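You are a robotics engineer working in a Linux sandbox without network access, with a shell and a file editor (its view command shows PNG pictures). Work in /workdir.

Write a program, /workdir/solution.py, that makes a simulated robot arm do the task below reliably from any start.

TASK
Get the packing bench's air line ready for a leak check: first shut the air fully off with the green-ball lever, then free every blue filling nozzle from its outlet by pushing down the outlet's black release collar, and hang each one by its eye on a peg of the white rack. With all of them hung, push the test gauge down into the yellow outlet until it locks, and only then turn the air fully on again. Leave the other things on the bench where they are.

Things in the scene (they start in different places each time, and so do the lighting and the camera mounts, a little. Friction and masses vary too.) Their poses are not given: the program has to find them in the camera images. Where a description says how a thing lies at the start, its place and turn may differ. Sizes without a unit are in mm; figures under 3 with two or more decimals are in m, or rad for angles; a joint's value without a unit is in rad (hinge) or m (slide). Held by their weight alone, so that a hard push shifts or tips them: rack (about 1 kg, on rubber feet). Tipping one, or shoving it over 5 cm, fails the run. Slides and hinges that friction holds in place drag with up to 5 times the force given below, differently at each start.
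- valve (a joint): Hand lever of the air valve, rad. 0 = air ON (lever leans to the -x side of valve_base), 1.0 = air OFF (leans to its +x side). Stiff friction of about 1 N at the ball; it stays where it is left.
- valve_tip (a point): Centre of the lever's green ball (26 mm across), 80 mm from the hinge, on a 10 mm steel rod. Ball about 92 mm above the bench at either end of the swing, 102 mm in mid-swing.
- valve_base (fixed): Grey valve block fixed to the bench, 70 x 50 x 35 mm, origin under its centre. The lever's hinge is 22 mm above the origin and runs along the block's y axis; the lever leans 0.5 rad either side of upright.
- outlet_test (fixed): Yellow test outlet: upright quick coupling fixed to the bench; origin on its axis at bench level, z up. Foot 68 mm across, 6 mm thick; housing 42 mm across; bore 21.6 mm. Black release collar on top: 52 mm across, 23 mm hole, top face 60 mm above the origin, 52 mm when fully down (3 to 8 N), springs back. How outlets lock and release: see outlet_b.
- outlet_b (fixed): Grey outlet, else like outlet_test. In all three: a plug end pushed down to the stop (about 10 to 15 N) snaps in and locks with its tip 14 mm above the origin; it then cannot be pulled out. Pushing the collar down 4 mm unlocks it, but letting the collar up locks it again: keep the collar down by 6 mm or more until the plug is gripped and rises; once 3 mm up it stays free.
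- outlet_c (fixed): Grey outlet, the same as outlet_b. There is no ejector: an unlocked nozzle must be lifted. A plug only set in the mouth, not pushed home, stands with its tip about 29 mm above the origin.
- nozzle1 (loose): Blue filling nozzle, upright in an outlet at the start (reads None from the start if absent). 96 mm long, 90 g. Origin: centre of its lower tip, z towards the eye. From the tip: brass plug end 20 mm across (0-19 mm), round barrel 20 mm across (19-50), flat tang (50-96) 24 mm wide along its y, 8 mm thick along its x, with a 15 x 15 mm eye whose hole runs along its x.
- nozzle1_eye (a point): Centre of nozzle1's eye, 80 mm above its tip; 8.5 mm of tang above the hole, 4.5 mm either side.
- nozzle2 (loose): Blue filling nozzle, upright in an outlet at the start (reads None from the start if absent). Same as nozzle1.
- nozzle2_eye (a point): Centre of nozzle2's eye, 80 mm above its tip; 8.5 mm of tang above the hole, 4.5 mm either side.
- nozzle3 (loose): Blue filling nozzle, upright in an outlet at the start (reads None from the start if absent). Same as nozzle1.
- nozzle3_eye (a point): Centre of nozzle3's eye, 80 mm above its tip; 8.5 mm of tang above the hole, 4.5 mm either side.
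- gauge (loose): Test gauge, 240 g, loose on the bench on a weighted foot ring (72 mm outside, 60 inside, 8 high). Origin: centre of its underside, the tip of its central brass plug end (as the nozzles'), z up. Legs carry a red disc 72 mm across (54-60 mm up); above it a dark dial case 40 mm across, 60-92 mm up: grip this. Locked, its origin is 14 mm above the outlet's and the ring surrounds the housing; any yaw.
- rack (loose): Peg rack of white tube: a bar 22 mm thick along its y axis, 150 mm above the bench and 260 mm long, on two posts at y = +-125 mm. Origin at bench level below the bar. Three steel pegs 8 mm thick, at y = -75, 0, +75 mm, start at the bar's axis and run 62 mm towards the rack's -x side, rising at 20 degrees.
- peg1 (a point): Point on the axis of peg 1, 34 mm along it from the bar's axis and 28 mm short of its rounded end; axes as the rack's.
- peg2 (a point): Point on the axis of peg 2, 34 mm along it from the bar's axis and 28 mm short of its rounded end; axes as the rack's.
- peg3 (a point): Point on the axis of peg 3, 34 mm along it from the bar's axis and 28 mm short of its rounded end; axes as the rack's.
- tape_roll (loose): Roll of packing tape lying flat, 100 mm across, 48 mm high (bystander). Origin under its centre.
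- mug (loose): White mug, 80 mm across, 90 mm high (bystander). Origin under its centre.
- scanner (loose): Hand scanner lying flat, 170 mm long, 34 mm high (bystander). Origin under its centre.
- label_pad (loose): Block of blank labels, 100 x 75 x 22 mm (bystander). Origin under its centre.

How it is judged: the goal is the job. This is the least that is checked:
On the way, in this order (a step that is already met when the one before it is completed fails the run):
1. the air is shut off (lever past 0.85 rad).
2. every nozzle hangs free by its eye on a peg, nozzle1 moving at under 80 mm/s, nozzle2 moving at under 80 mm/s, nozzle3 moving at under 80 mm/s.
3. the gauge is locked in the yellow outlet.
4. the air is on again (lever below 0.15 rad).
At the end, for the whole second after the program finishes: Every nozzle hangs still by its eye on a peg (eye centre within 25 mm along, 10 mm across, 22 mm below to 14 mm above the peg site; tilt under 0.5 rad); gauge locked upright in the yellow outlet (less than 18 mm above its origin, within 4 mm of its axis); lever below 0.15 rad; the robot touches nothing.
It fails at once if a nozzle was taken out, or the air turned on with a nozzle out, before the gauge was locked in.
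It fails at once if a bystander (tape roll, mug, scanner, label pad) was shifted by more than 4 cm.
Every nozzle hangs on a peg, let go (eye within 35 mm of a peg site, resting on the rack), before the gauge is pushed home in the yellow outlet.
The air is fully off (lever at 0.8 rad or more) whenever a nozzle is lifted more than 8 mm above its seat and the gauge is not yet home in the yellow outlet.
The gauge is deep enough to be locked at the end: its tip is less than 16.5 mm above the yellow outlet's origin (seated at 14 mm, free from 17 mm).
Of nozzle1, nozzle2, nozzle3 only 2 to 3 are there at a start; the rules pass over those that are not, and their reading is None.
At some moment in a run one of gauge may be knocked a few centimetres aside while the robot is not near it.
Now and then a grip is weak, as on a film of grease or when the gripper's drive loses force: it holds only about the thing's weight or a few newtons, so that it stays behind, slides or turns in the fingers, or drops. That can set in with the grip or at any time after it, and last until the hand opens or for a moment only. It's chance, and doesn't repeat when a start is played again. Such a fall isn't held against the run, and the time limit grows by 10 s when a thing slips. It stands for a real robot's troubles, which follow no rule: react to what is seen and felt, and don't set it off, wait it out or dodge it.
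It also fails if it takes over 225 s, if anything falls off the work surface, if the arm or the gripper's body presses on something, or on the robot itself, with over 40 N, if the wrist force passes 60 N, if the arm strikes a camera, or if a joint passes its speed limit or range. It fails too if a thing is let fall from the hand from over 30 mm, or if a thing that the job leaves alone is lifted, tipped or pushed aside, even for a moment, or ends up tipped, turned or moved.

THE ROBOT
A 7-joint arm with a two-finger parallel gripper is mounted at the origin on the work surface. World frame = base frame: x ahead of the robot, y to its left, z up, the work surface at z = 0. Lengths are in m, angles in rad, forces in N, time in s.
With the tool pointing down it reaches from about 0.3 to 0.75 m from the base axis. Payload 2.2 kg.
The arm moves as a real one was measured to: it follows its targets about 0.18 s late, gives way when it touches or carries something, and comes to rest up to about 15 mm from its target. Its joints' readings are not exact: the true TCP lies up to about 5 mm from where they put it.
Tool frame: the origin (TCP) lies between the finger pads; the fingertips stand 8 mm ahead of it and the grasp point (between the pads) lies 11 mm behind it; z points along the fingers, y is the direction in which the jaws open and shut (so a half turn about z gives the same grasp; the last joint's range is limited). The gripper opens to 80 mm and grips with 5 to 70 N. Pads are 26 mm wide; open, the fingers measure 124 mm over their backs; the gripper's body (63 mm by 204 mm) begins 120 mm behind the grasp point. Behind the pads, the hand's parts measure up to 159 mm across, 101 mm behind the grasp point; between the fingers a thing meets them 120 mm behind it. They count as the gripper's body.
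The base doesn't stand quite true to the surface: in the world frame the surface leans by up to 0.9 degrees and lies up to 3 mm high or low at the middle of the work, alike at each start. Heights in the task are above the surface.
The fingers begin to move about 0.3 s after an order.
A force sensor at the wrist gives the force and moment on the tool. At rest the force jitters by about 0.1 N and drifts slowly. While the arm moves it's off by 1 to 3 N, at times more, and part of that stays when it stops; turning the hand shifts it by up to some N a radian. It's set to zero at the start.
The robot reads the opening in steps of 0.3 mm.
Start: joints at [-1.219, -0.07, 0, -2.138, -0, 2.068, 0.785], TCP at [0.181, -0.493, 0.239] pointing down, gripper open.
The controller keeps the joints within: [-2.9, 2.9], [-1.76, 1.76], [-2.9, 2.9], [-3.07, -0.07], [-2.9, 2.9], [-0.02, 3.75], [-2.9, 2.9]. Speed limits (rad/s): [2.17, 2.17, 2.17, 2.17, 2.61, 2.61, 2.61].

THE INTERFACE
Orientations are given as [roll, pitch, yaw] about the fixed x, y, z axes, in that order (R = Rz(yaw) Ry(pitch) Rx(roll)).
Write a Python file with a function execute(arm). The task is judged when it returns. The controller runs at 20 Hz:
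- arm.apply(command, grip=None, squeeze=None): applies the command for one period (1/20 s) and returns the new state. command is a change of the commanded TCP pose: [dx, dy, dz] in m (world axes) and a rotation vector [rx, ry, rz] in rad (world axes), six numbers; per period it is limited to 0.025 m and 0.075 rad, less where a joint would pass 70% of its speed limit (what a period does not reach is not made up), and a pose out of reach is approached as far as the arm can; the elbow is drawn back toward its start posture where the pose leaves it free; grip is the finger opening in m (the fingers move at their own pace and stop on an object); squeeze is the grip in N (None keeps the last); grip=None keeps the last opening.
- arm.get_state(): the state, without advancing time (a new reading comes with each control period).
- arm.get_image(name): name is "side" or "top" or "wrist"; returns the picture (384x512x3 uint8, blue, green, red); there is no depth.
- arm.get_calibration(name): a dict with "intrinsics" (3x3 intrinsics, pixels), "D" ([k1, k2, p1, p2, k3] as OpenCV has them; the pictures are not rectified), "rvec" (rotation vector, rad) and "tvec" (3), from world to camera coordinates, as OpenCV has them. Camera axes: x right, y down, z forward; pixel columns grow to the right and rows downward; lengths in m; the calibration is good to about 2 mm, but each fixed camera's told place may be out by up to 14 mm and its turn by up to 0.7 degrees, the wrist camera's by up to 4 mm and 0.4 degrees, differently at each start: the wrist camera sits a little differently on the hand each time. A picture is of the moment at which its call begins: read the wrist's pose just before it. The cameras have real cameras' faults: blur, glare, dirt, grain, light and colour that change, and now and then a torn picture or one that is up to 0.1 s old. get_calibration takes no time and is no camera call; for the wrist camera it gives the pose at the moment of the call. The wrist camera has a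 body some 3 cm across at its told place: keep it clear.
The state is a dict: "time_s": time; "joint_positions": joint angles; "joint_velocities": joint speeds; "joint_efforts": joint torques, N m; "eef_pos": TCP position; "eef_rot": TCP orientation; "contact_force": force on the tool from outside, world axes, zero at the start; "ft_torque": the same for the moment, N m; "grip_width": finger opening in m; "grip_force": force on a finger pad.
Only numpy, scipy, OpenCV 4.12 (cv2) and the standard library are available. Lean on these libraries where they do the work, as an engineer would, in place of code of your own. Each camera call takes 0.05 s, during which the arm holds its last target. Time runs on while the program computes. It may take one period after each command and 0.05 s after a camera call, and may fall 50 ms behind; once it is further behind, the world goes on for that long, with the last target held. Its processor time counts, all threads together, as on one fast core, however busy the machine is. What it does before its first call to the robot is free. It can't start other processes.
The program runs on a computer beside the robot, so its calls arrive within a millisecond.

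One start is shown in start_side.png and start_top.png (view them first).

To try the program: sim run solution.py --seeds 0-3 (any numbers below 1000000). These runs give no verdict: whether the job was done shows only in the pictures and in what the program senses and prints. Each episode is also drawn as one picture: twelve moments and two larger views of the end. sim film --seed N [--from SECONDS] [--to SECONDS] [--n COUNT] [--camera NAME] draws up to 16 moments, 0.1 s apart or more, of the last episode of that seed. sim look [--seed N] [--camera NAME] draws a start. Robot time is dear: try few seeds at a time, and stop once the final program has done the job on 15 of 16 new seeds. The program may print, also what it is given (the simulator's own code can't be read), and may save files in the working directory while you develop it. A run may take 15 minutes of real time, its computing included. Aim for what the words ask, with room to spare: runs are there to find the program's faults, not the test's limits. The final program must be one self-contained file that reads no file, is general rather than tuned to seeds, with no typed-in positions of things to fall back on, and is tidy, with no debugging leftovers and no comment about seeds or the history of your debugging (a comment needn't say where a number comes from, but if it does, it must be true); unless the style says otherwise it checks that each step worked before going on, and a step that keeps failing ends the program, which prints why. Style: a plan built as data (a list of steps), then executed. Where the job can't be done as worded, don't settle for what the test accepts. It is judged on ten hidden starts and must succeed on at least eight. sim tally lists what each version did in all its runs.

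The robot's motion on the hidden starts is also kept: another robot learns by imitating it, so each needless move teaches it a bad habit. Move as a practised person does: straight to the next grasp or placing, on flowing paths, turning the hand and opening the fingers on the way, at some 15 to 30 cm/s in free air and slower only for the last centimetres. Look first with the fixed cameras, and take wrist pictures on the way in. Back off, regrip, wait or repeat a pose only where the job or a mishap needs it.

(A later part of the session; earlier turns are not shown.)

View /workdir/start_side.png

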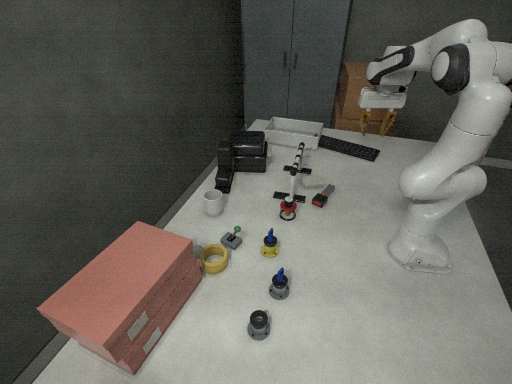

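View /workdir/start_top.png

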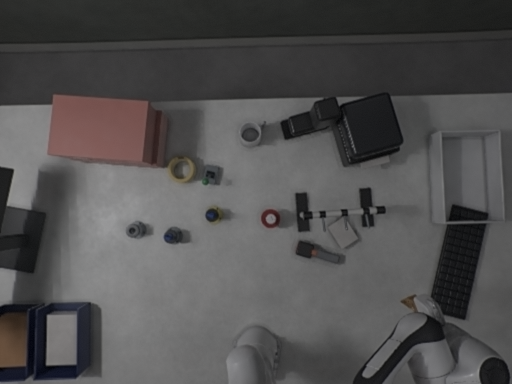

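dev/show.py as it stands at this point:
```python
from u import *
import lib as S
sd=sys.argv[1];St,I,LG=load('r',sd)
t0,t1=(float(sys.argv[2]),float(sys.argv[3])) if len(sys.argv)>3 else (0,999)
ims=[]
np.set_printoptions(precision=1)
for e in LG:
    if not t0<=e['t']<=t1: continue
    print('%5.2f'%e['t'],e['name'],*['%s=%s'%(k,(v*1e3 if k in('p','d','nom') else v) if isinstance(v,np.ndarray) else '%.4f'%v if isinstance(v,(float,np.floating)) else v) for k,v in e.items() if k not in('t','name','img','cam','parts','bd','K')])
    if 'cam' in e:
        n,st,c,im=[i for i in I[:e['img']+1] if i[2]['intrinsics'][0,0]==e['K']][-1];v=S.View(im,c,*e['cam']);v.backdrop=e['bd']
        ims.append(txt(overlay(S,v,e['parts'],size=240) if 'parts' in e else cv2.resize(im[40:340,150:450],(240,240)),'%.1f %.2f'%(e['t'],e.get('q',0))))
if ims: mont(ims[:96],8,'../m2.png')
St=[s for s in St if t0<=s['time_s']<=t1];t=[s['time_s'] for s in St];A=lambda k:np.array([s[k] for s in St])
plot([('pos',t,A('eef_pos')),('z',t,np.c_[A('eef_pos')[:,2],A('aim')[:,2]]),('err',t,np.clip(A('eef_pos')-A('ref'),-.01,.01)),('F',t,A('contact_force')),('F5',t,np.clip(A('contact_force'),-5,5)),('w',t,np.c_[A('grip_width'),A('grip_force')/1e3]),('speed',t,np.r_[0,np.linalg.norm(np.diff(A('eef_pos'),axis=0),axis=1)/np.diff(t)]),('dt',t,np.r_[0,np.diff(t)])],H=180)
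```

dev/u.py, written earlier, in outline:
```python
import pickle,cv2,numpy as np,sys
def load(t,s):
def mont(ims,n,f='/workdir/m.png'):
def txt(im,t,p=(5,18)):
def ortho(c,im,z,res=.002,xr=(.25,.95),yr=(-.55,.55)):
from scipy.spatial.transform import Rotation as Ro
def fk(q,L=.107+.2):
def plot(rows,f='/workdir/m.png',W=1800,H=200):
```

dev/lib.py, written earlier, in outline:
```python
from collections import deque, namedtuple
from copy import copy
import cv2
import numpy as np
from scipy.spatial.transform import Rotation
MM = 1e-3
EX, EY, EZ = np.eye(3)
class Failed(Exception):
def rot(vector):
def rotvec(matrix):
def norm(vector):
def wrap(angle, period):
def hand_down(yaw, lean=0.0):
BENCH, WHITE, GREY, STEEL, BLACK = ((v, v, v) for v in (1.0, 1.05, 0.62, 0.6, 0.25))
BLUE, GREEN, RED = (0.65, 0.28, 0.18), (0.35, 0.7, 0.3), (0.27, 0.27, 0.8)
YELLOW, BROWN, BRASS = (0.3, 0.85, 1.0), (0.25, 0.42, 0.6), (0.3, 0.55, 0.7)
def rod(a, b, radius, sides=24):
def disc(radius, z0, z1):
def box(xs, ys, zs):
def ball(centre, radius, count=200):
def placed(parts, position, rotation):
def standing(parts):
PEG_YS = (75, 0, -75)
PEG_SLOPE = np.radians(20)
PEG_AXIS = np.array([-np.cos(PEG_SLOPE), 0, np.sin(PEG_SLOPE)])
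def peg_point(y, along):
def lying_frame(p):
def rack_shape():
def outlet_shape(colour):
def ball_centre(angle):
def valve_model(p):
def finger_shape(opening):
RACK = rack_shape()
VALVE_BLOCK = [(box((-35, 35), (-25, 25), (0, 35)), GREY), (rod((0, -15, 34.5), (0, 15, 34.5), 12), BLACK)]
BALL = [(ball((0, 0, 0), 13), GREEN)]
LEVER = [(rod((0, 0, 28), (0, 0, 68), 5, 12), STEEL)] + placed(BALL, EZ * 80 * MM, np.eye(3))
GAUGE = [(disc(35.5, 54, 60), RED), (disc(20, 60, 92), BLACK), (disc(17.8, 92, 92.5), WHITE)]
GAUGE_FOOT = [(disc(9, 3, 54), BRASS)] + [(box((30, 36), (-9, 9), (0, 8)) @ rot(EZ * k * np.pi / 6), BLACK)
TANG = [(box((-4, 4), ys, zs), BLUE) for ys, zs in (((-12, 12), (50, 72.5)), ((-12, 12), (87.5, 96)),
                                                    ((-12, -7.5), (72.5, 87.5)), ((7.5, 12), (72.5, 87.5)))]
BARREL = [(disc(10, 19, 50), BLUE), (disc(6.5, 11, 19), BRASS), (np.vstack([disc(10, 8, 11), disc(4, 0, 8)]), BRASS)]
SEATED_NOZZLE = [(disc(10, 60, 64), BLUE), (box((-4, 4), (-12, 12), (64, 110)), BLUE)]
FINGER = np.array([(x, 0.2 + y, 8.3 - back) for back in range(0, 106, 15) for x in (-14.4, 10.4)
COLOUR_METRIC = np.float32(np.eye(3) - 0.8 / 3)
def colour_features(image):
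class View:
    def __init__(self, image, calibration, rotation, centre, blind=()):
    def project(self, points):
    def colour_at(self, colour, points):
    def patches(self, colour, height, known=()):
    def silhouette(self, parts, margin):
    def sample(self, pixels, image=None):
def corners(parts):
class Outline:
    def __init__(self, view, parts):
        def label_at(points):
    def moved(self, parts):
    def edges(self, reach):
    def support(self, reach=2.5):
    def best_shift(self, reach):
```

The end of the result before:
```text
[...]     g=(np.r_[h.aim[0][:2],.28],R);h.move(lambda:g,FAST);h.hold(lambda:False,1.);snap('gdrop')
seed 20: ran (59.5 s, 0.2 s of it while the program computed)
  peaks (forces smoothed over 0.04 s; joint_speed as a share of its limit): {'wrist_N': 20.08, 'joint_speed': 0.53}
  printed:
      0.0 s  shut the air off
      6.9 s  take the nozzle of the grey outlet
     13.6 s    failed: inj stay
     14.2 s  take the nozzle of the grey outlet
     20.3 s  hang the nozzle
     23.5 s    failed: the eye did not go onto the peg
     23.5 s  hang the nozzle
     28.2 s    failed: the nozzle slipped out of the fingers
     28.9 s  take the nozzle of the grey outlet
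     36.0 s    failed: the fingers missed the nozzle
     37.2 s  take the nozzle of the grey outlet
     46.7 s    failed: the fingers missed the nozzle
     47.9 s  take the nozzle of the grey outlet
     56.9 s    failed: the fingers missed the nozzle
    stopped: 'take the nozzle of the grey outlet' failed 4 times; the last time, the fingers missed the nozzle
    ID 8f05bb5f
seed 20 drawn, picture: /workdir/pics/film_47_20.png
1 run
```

```bash
cd /workdir/dev; python3 show.py 20 13 40
```

View /workdir/m2.png

View /workdir/m.png

```text
14.24 again s={(0.0, np.float64(0.6981317007977318)): 0.6897155565942736, (0.015, np.float64(1.5707963267948966)): 0.6434772323014921} p=[529.4 286.3  -1.6 698.1]
14.44 grey outlet p=[ 530.   286.3   -2.9 1047.2] q=0.6780 seen=True speed=0.0737
14.64 grey outlet p=[ 529.5  285.5   -3.  1020.2] q=0.7377 seen=True speed=0.0705
14.84 grey outlet p=[529.6 285.6  -3.4 992.5] q=0.7447 seen=True speed=0.0277
15.04 grey outlet p=[529.8 285.5  -3.8 947.3] q=0.7089 seen=True speed=0.0445
15.24 grey outlet p=[529.6 285.8  -3.8 939. ] q=0.7020 seen=True speed=0.1137
15.44 grey outlet p=[ 529.   286.3   -1.9 1013.3] q=0.6816 seen=True speed=0.1053
16.34 pressed z=0.0519 f=[-3.4 -1.3 15.2]
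20.44 held p=[ -0.3   0.  -16.9  -1.  -25.8  -0.1] q=0.6031 nom=[ -0.  -0. -34.   0.   0.   0.]
20.64 held p=[  0.1  -0.  -17.6  -0.5 -29.2  -0.1] q=0.6143 nom=[ -0.  -0. -34.   0.   0.   0.]
20.84 held p=[  0.1   0.1 -17.3  -1.  -30.3  -0.2] q=0.6559 nom=[ -0.    0.  -17.6  -0.5 -25.8  -0.1]
21.14 held p=[  0.    0.1 -17.   -1.4 -29.4  -0.2] q=0.6739 nom=[  0.1   0.  -17.3  -1.  -29.2  -0.1]
21.44 held p=[  0.2  -0.  -17.4  -1.1 -31.1  -0.2] q=0.6154 nom=[  0.1   0.1 -17.3  -1.  -29.4  -0.2]
21.74 held p=[  0.3   0.1 -17.5  -1.2 -30.1  -0.2] q=0.5752 nom=[  0.1   0.1 -17.3  -1.  -29.4  -0.2]
21.74 rack p=[638.9 -92.9  -4.6 119.5] q=0.7223 seen=False speed=0.2595
21.94 held p=[  0.3   0.1 -17.4  -1.6 -28.3  -0.3] q=0.5748 nom=[  0.2   0.1 -17.4  -1.2 -30.1  -0.2]
21.94 rack p=[637.9 -93.9  -1.1 111.1] q=0.7396 seen=True speed=0.1121
22.14 held p=[  0.3   0.1 -17.4  -1.6 -30.2  -0.3] q=0.5814 nom=[  0.3   0.1 -17.4  -1.2 -30.1  -0.2]
22.14 rack p=[637.6 -95.   -2.3 111.9] q=0.7853 seen=True speed=0.0893
22.34 held p=[  0.2   0.  -17.3  -2.  -29.7  -0.4] q=0.5818 nom=[  0.3   0.1 -17.4  -1.6 -30.1  -0.3]
22.34 rack p=[637.8 -94.9  -2.4 110.3] q=0.8423 seen=True speed=0.0915
22.54 held p=[  0.2  -0.2 -17.3  -1.5 -34.6  -0.4] q=0.4881 nom=[  0.3   0.1 -17.4  -1.6 -29.7  -0.3]
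22.54 rack p=[637.9 -94.5  -2.  110.2] q=0.8559 seen=True speed=0.0222
22.74 held p=[  0.2  -0.2 -17.2  -1.5 -34.2  -0.4] q=0.5283 nom=[  0.3   0.1 -17.4  -1.6 -29.7  -0.3]
22.74 rack p=[637.9 -94.7  -2.2 110.4] q=0.8422 seen=True speed=0.0322
22.94 held p=[ -0.   -0.2 -17.   -1.7 -36.5  -0.5] q=0.4746 nom=[  0.2   0.  -17.3  -1.6 -30.2  -0.4]
22.94 rack p=[638.2 -94.6  -2.2 110.1] q=0.8619 seen=True speed=0.0450
30.19 locate p=[ 348.6 -280.    27.6  155.1 -473.    -0.8] q=0.7183
30.39 fallen nozzle p=[ 348.4 -280.    28.   154.2 -476.2    2.6] q=0.7106 seen=True speed=0.0120
30.59 fallen nozzle p=[ 350.  -280.    28.   153.7 -465.7    2.6] q=0.6626 seen=True speed=0.0759
30.79 fallen nozzle p=[ 354.7 -279.8   29.   156.1 -454.1   -1.7] q=0.7174 seen=True speed=0.1625
30.99 fallen nozzle p=[ 360.2 -279.6   28.4  156.8 -423.4    0.2] q=0.7157 seen=True speed=0.1908
31.19 fallen nozzle p=[ 365.5 -278.9   30.   148.3 -469.5    3.1] q=0.7481 seen=True speed=0.1511
31.39 fallen nozzle p=[ 371.3 -277.8   30.3  153.7 -416.9    5.2] q=0.7023 seen=True speed=0.1618
31.59 fallen nozzle p=[ 377.5 -276.3   29.9  156.9 -409.5   -0.2] q=0.7404 seen=True speed=0.1695
31.79 fallen nozzle p=[ 382.6 -274.9   29.6  158.2 -239.7   -5.1] q=0.7690 seen=True speed=0.1152
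31.99 fallen nozzle p=[ 384.4 -274.1   28.9  158.2 -237.9  -12.8] q=0.7166 seen=True speed=0.0722
32.19 fallen nozzle p=[ 383.8 -274.1   28.3  153.9 -109.5  -17.1] q=0.7196 seen=True speed=0.1220
32.44 fallen nozzle p=[ 383.6 -272.1   26.6  158.9 -145.2  -25.2] q=0.6713 seen=True speed=0.1816
32.64 fallen nozzle p=[ 382.7 -272.    24.7  159.6 -110.4  -28. ] q=0.6477 seen=True speed=0.0535
32.84 fallen nozzle p=[ 381.7 -272.    22.5  167.1  -97.8  -37. ] q=0.6516 seen=True speed=0.0653
33.04 fallen nozzle p=[ 380.  -271.6   20.7  162.1 -134.2  -28.6] q=0.6031 seen=True speed=0.1067
38.79 locate p=[ 352.7 -294.7   26.6 5309.   428.3   -1. ] q=0.5399
38.79 hung blue=-0.0098
39.69 locate p=[ 348.6 -292.3   26.7 5305.1  482.5   -4. ] q=0.5599
39.89 fallen nozzle p=[ 347.4 -289.9   26.3 5303.2  446.2   -2.8] q=0.5004 seen=True speed=0.0202
```

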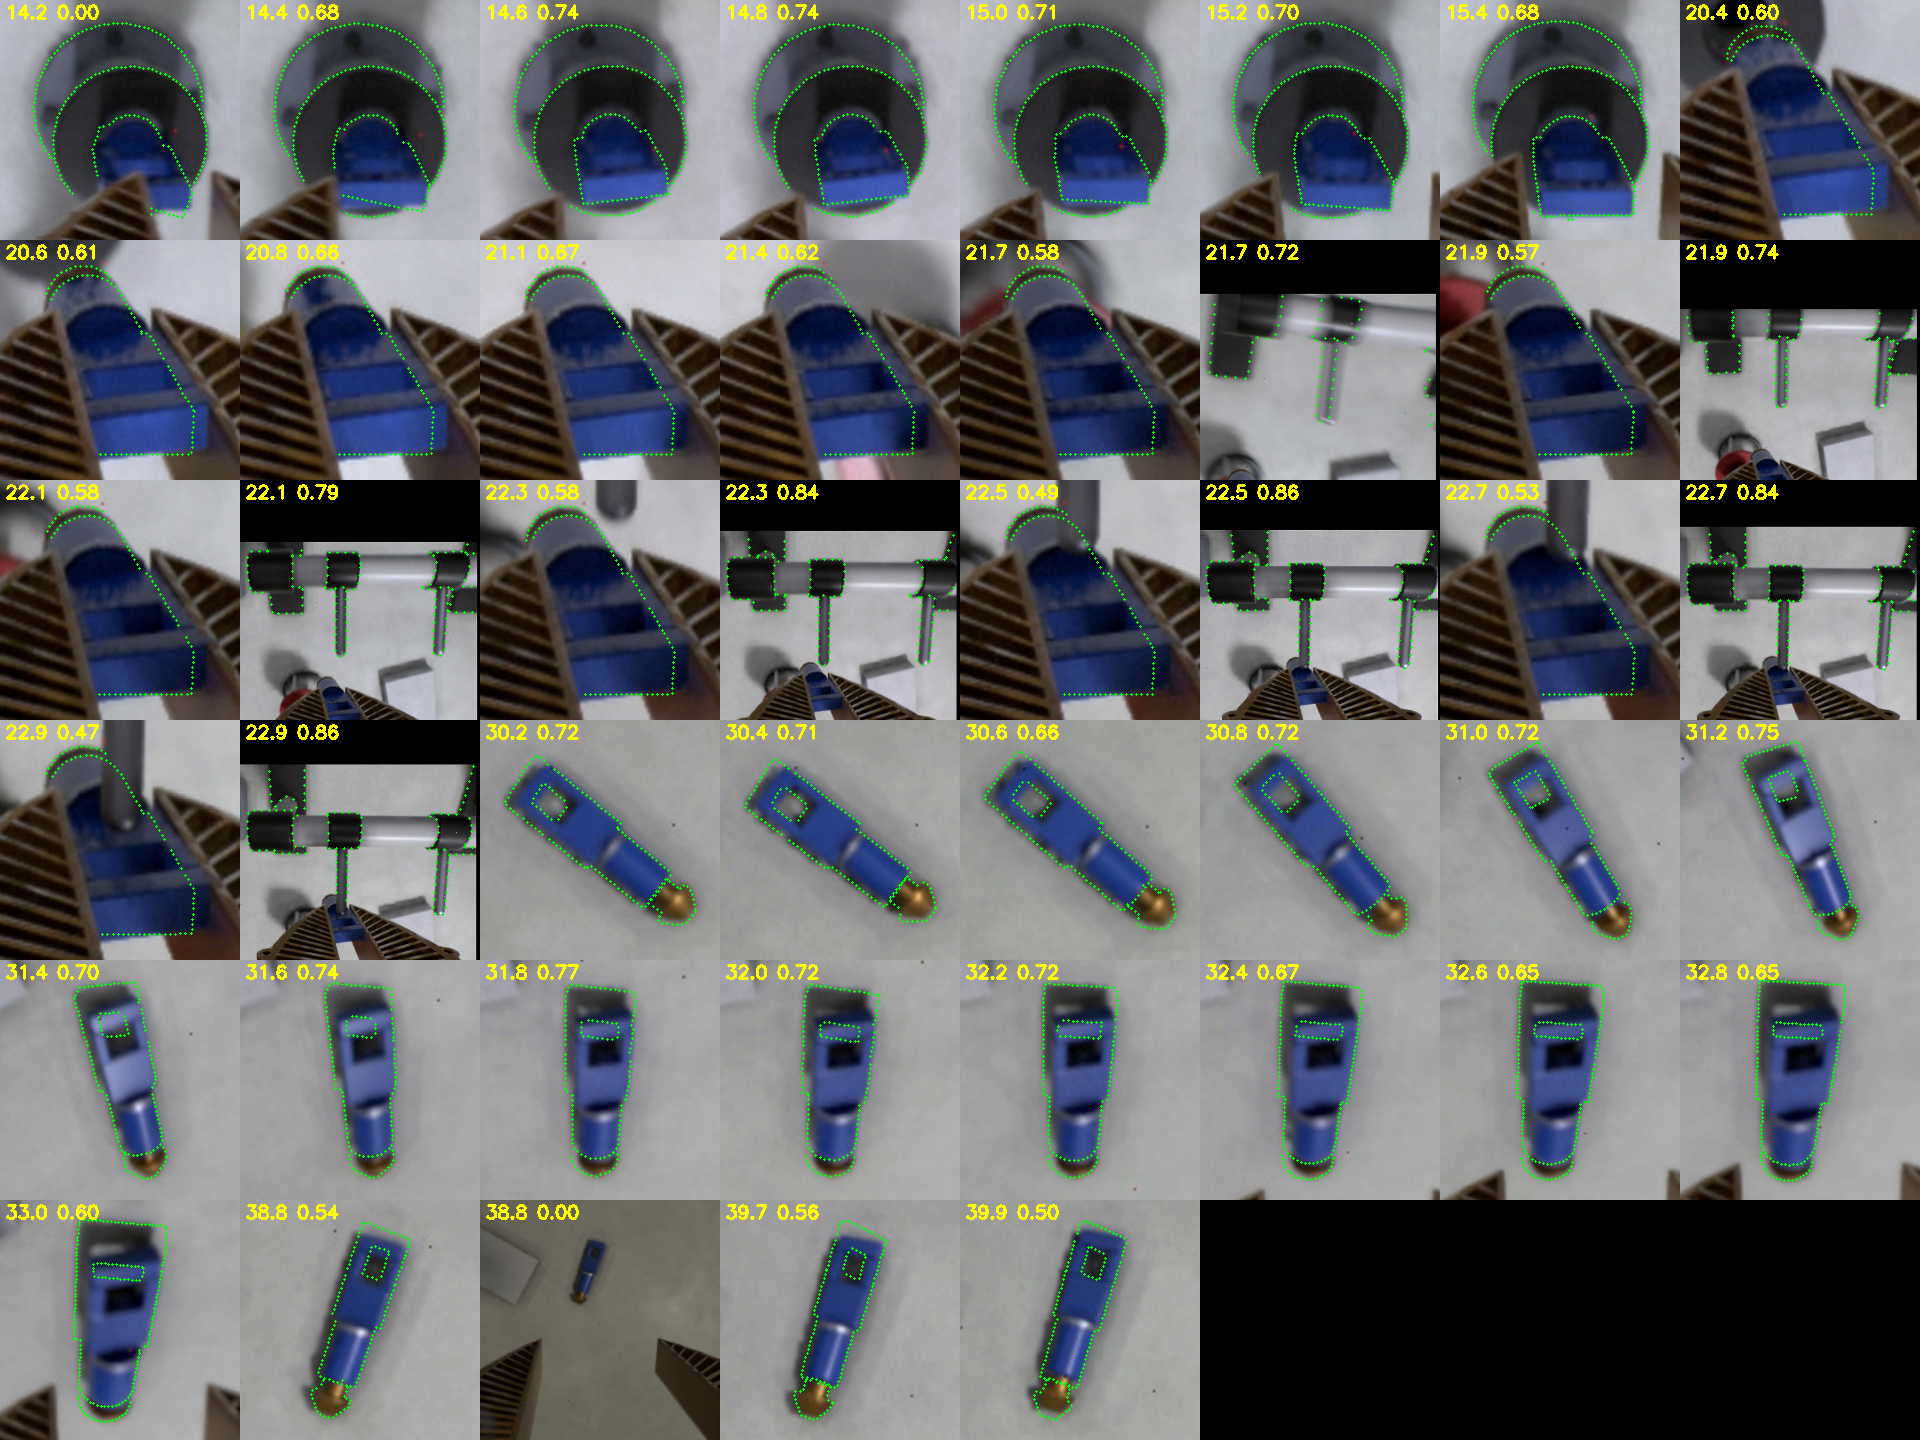

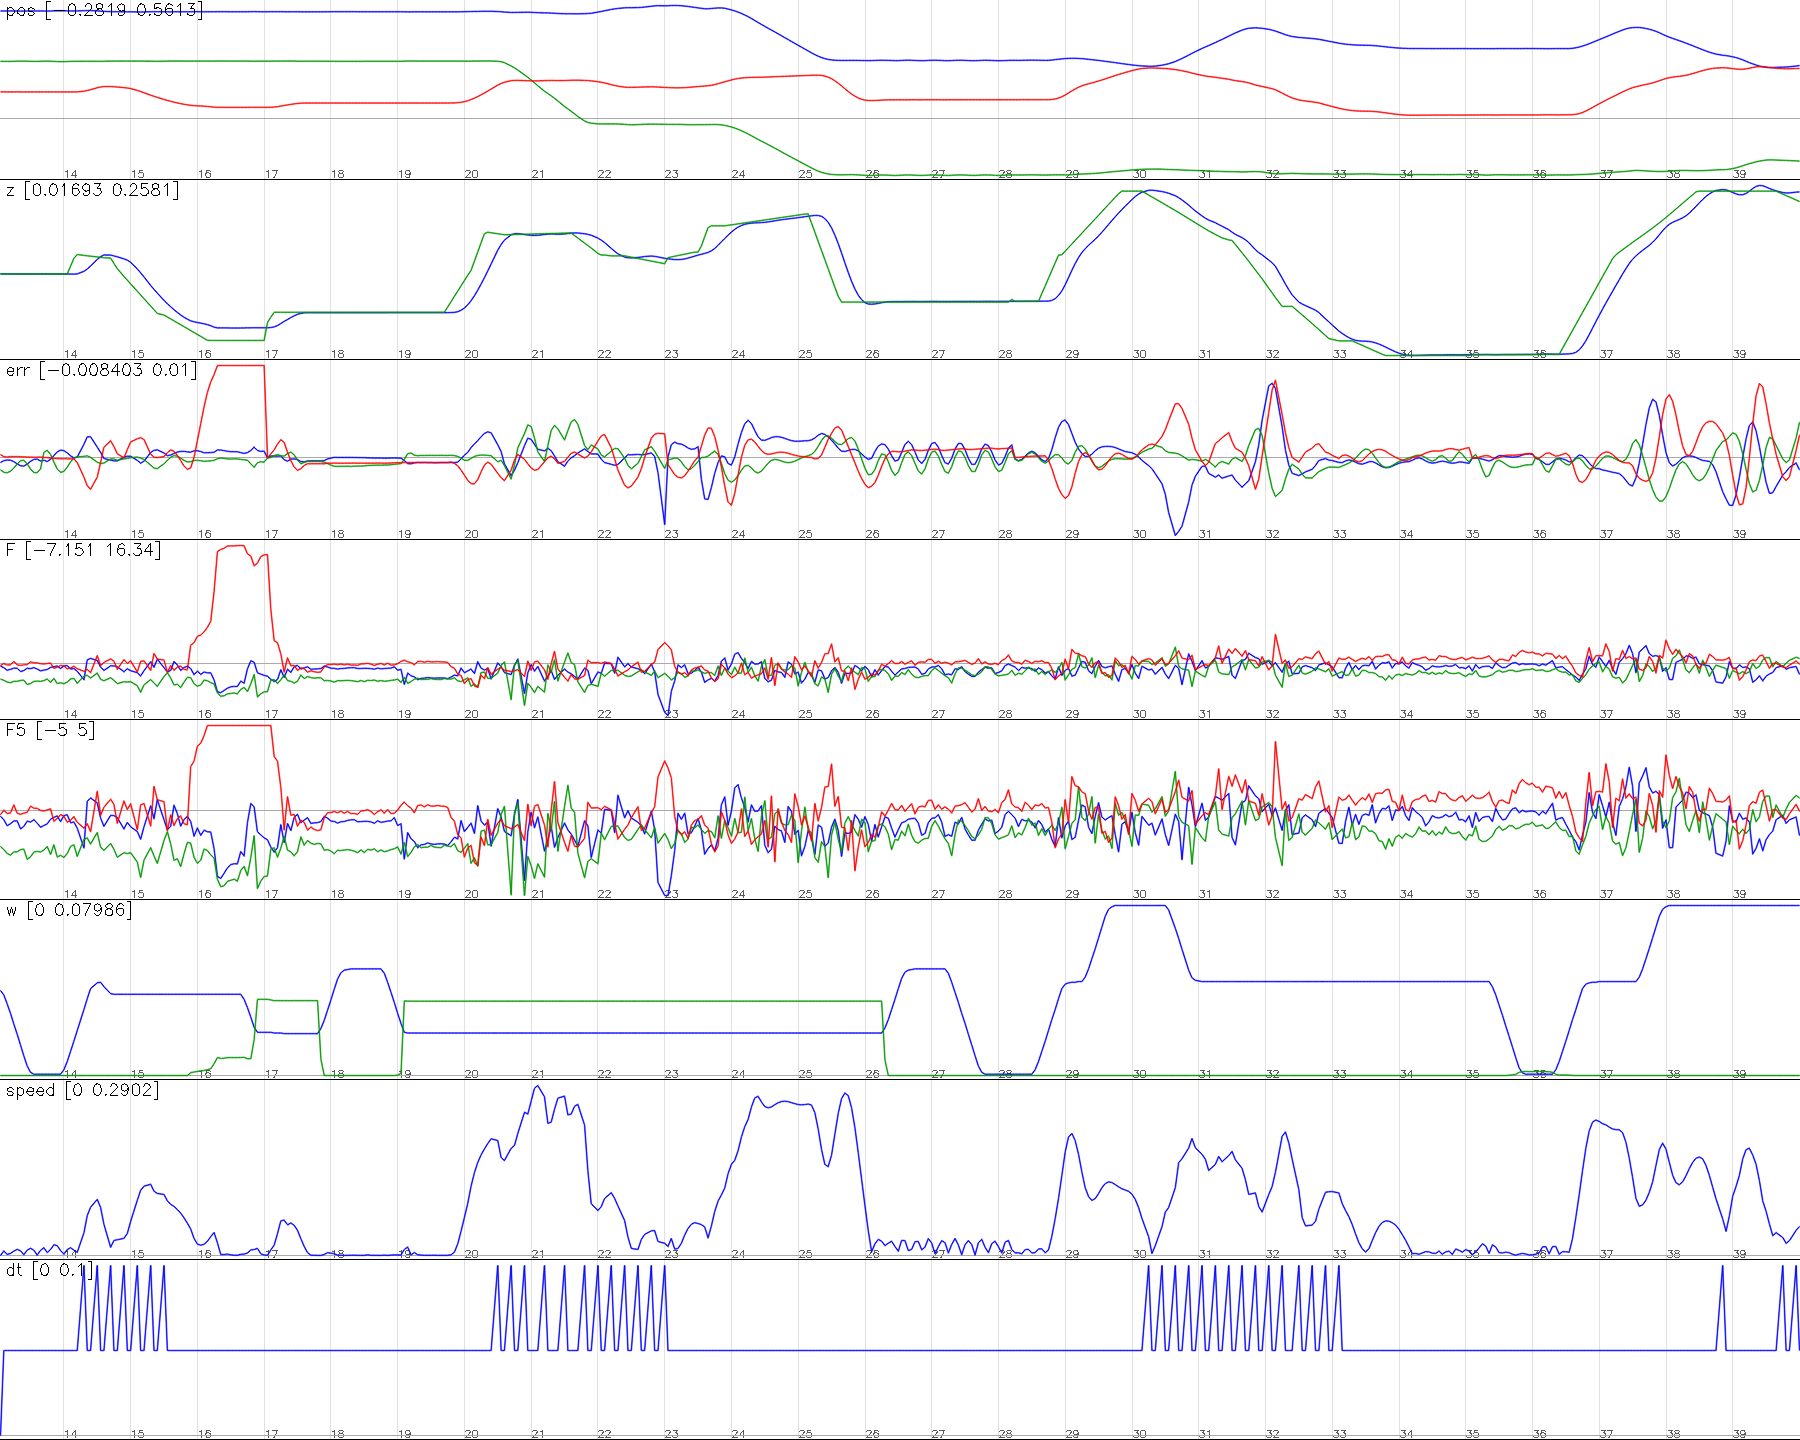

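```bash
cd /workdir/dev; cat t_held.py; python3 - <<'E'
from u import *
import lib as S
np.set_printoptions(precision=1)
ims=[]
for sd in (3,4,7,14,19,20):
    St,I,LG=load('r',sd);cur=[];out=[]
    for e in LG:
        if e['name']=='pressed': cur=[];out.append(cur)
        if e['name']=='gauge': cur=[]
        if e['name']=='held': cur.append(e)
    for c in out:
        if not c: continue
        P=np.array([e['p'] for e in c])*1e3
        print(sd,'nom',c[0]['nom'][:3]*1e3,'fit',np.median(P,0),'sd',P.std(0)[[0,2,4]],'q %.2f'%np.median([e['q'] for e in c]),'w %.1f'%(I[c[2]['img']][1]['grip_width']*1e3))
        e=c[2];n,st,cc,im=I[e['img']];v=S.View(im,cc,*e['cam']);v.backdrop=e['bd'];ims.append(overlay(S,v,e['parts'],size=380))
    print(e['cam'][1]*1e3,cc['intrinsics'][0,0])
mont(ims,5)
E
```

View /workdir/m.png

```text
from u import *
import lib as S
from lib import *
S.log=lambda *a,**k:None
for sh in (.88,.93,.98):
  for sd in (2,3):
    St,I,LG=load('r',sd);R=[]
    for e in LG:
      if e['name']=='held':
        n,st,c,im=I[e['img']];v=View(im,c,*e['cam']);v.backdrop=e['bd']
        parts=placed([(p*(1,sh,1),c) for p,c in TANG]+BARREL,-EYE,np.eye(3));m=lambda p:placed(parts,p[:3],rot(p[3:])@hand_down(0))
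        p,q=fit(v,m,np.r_[e['nom'][:3],0,0,0],(0.003, 0.001, 0.003, 0.003, 0.03, 0.003),reaches=(4,2));R.append(np.r_[p*1e3,q])
    print(sh,sd,np.mean(R,0),np.std(R,0))
Traceback (most recent call last):
  File "<stdin>", line 14, in <module>
IndexError: index 4 is out of bounds for axis 0 with size 4
```

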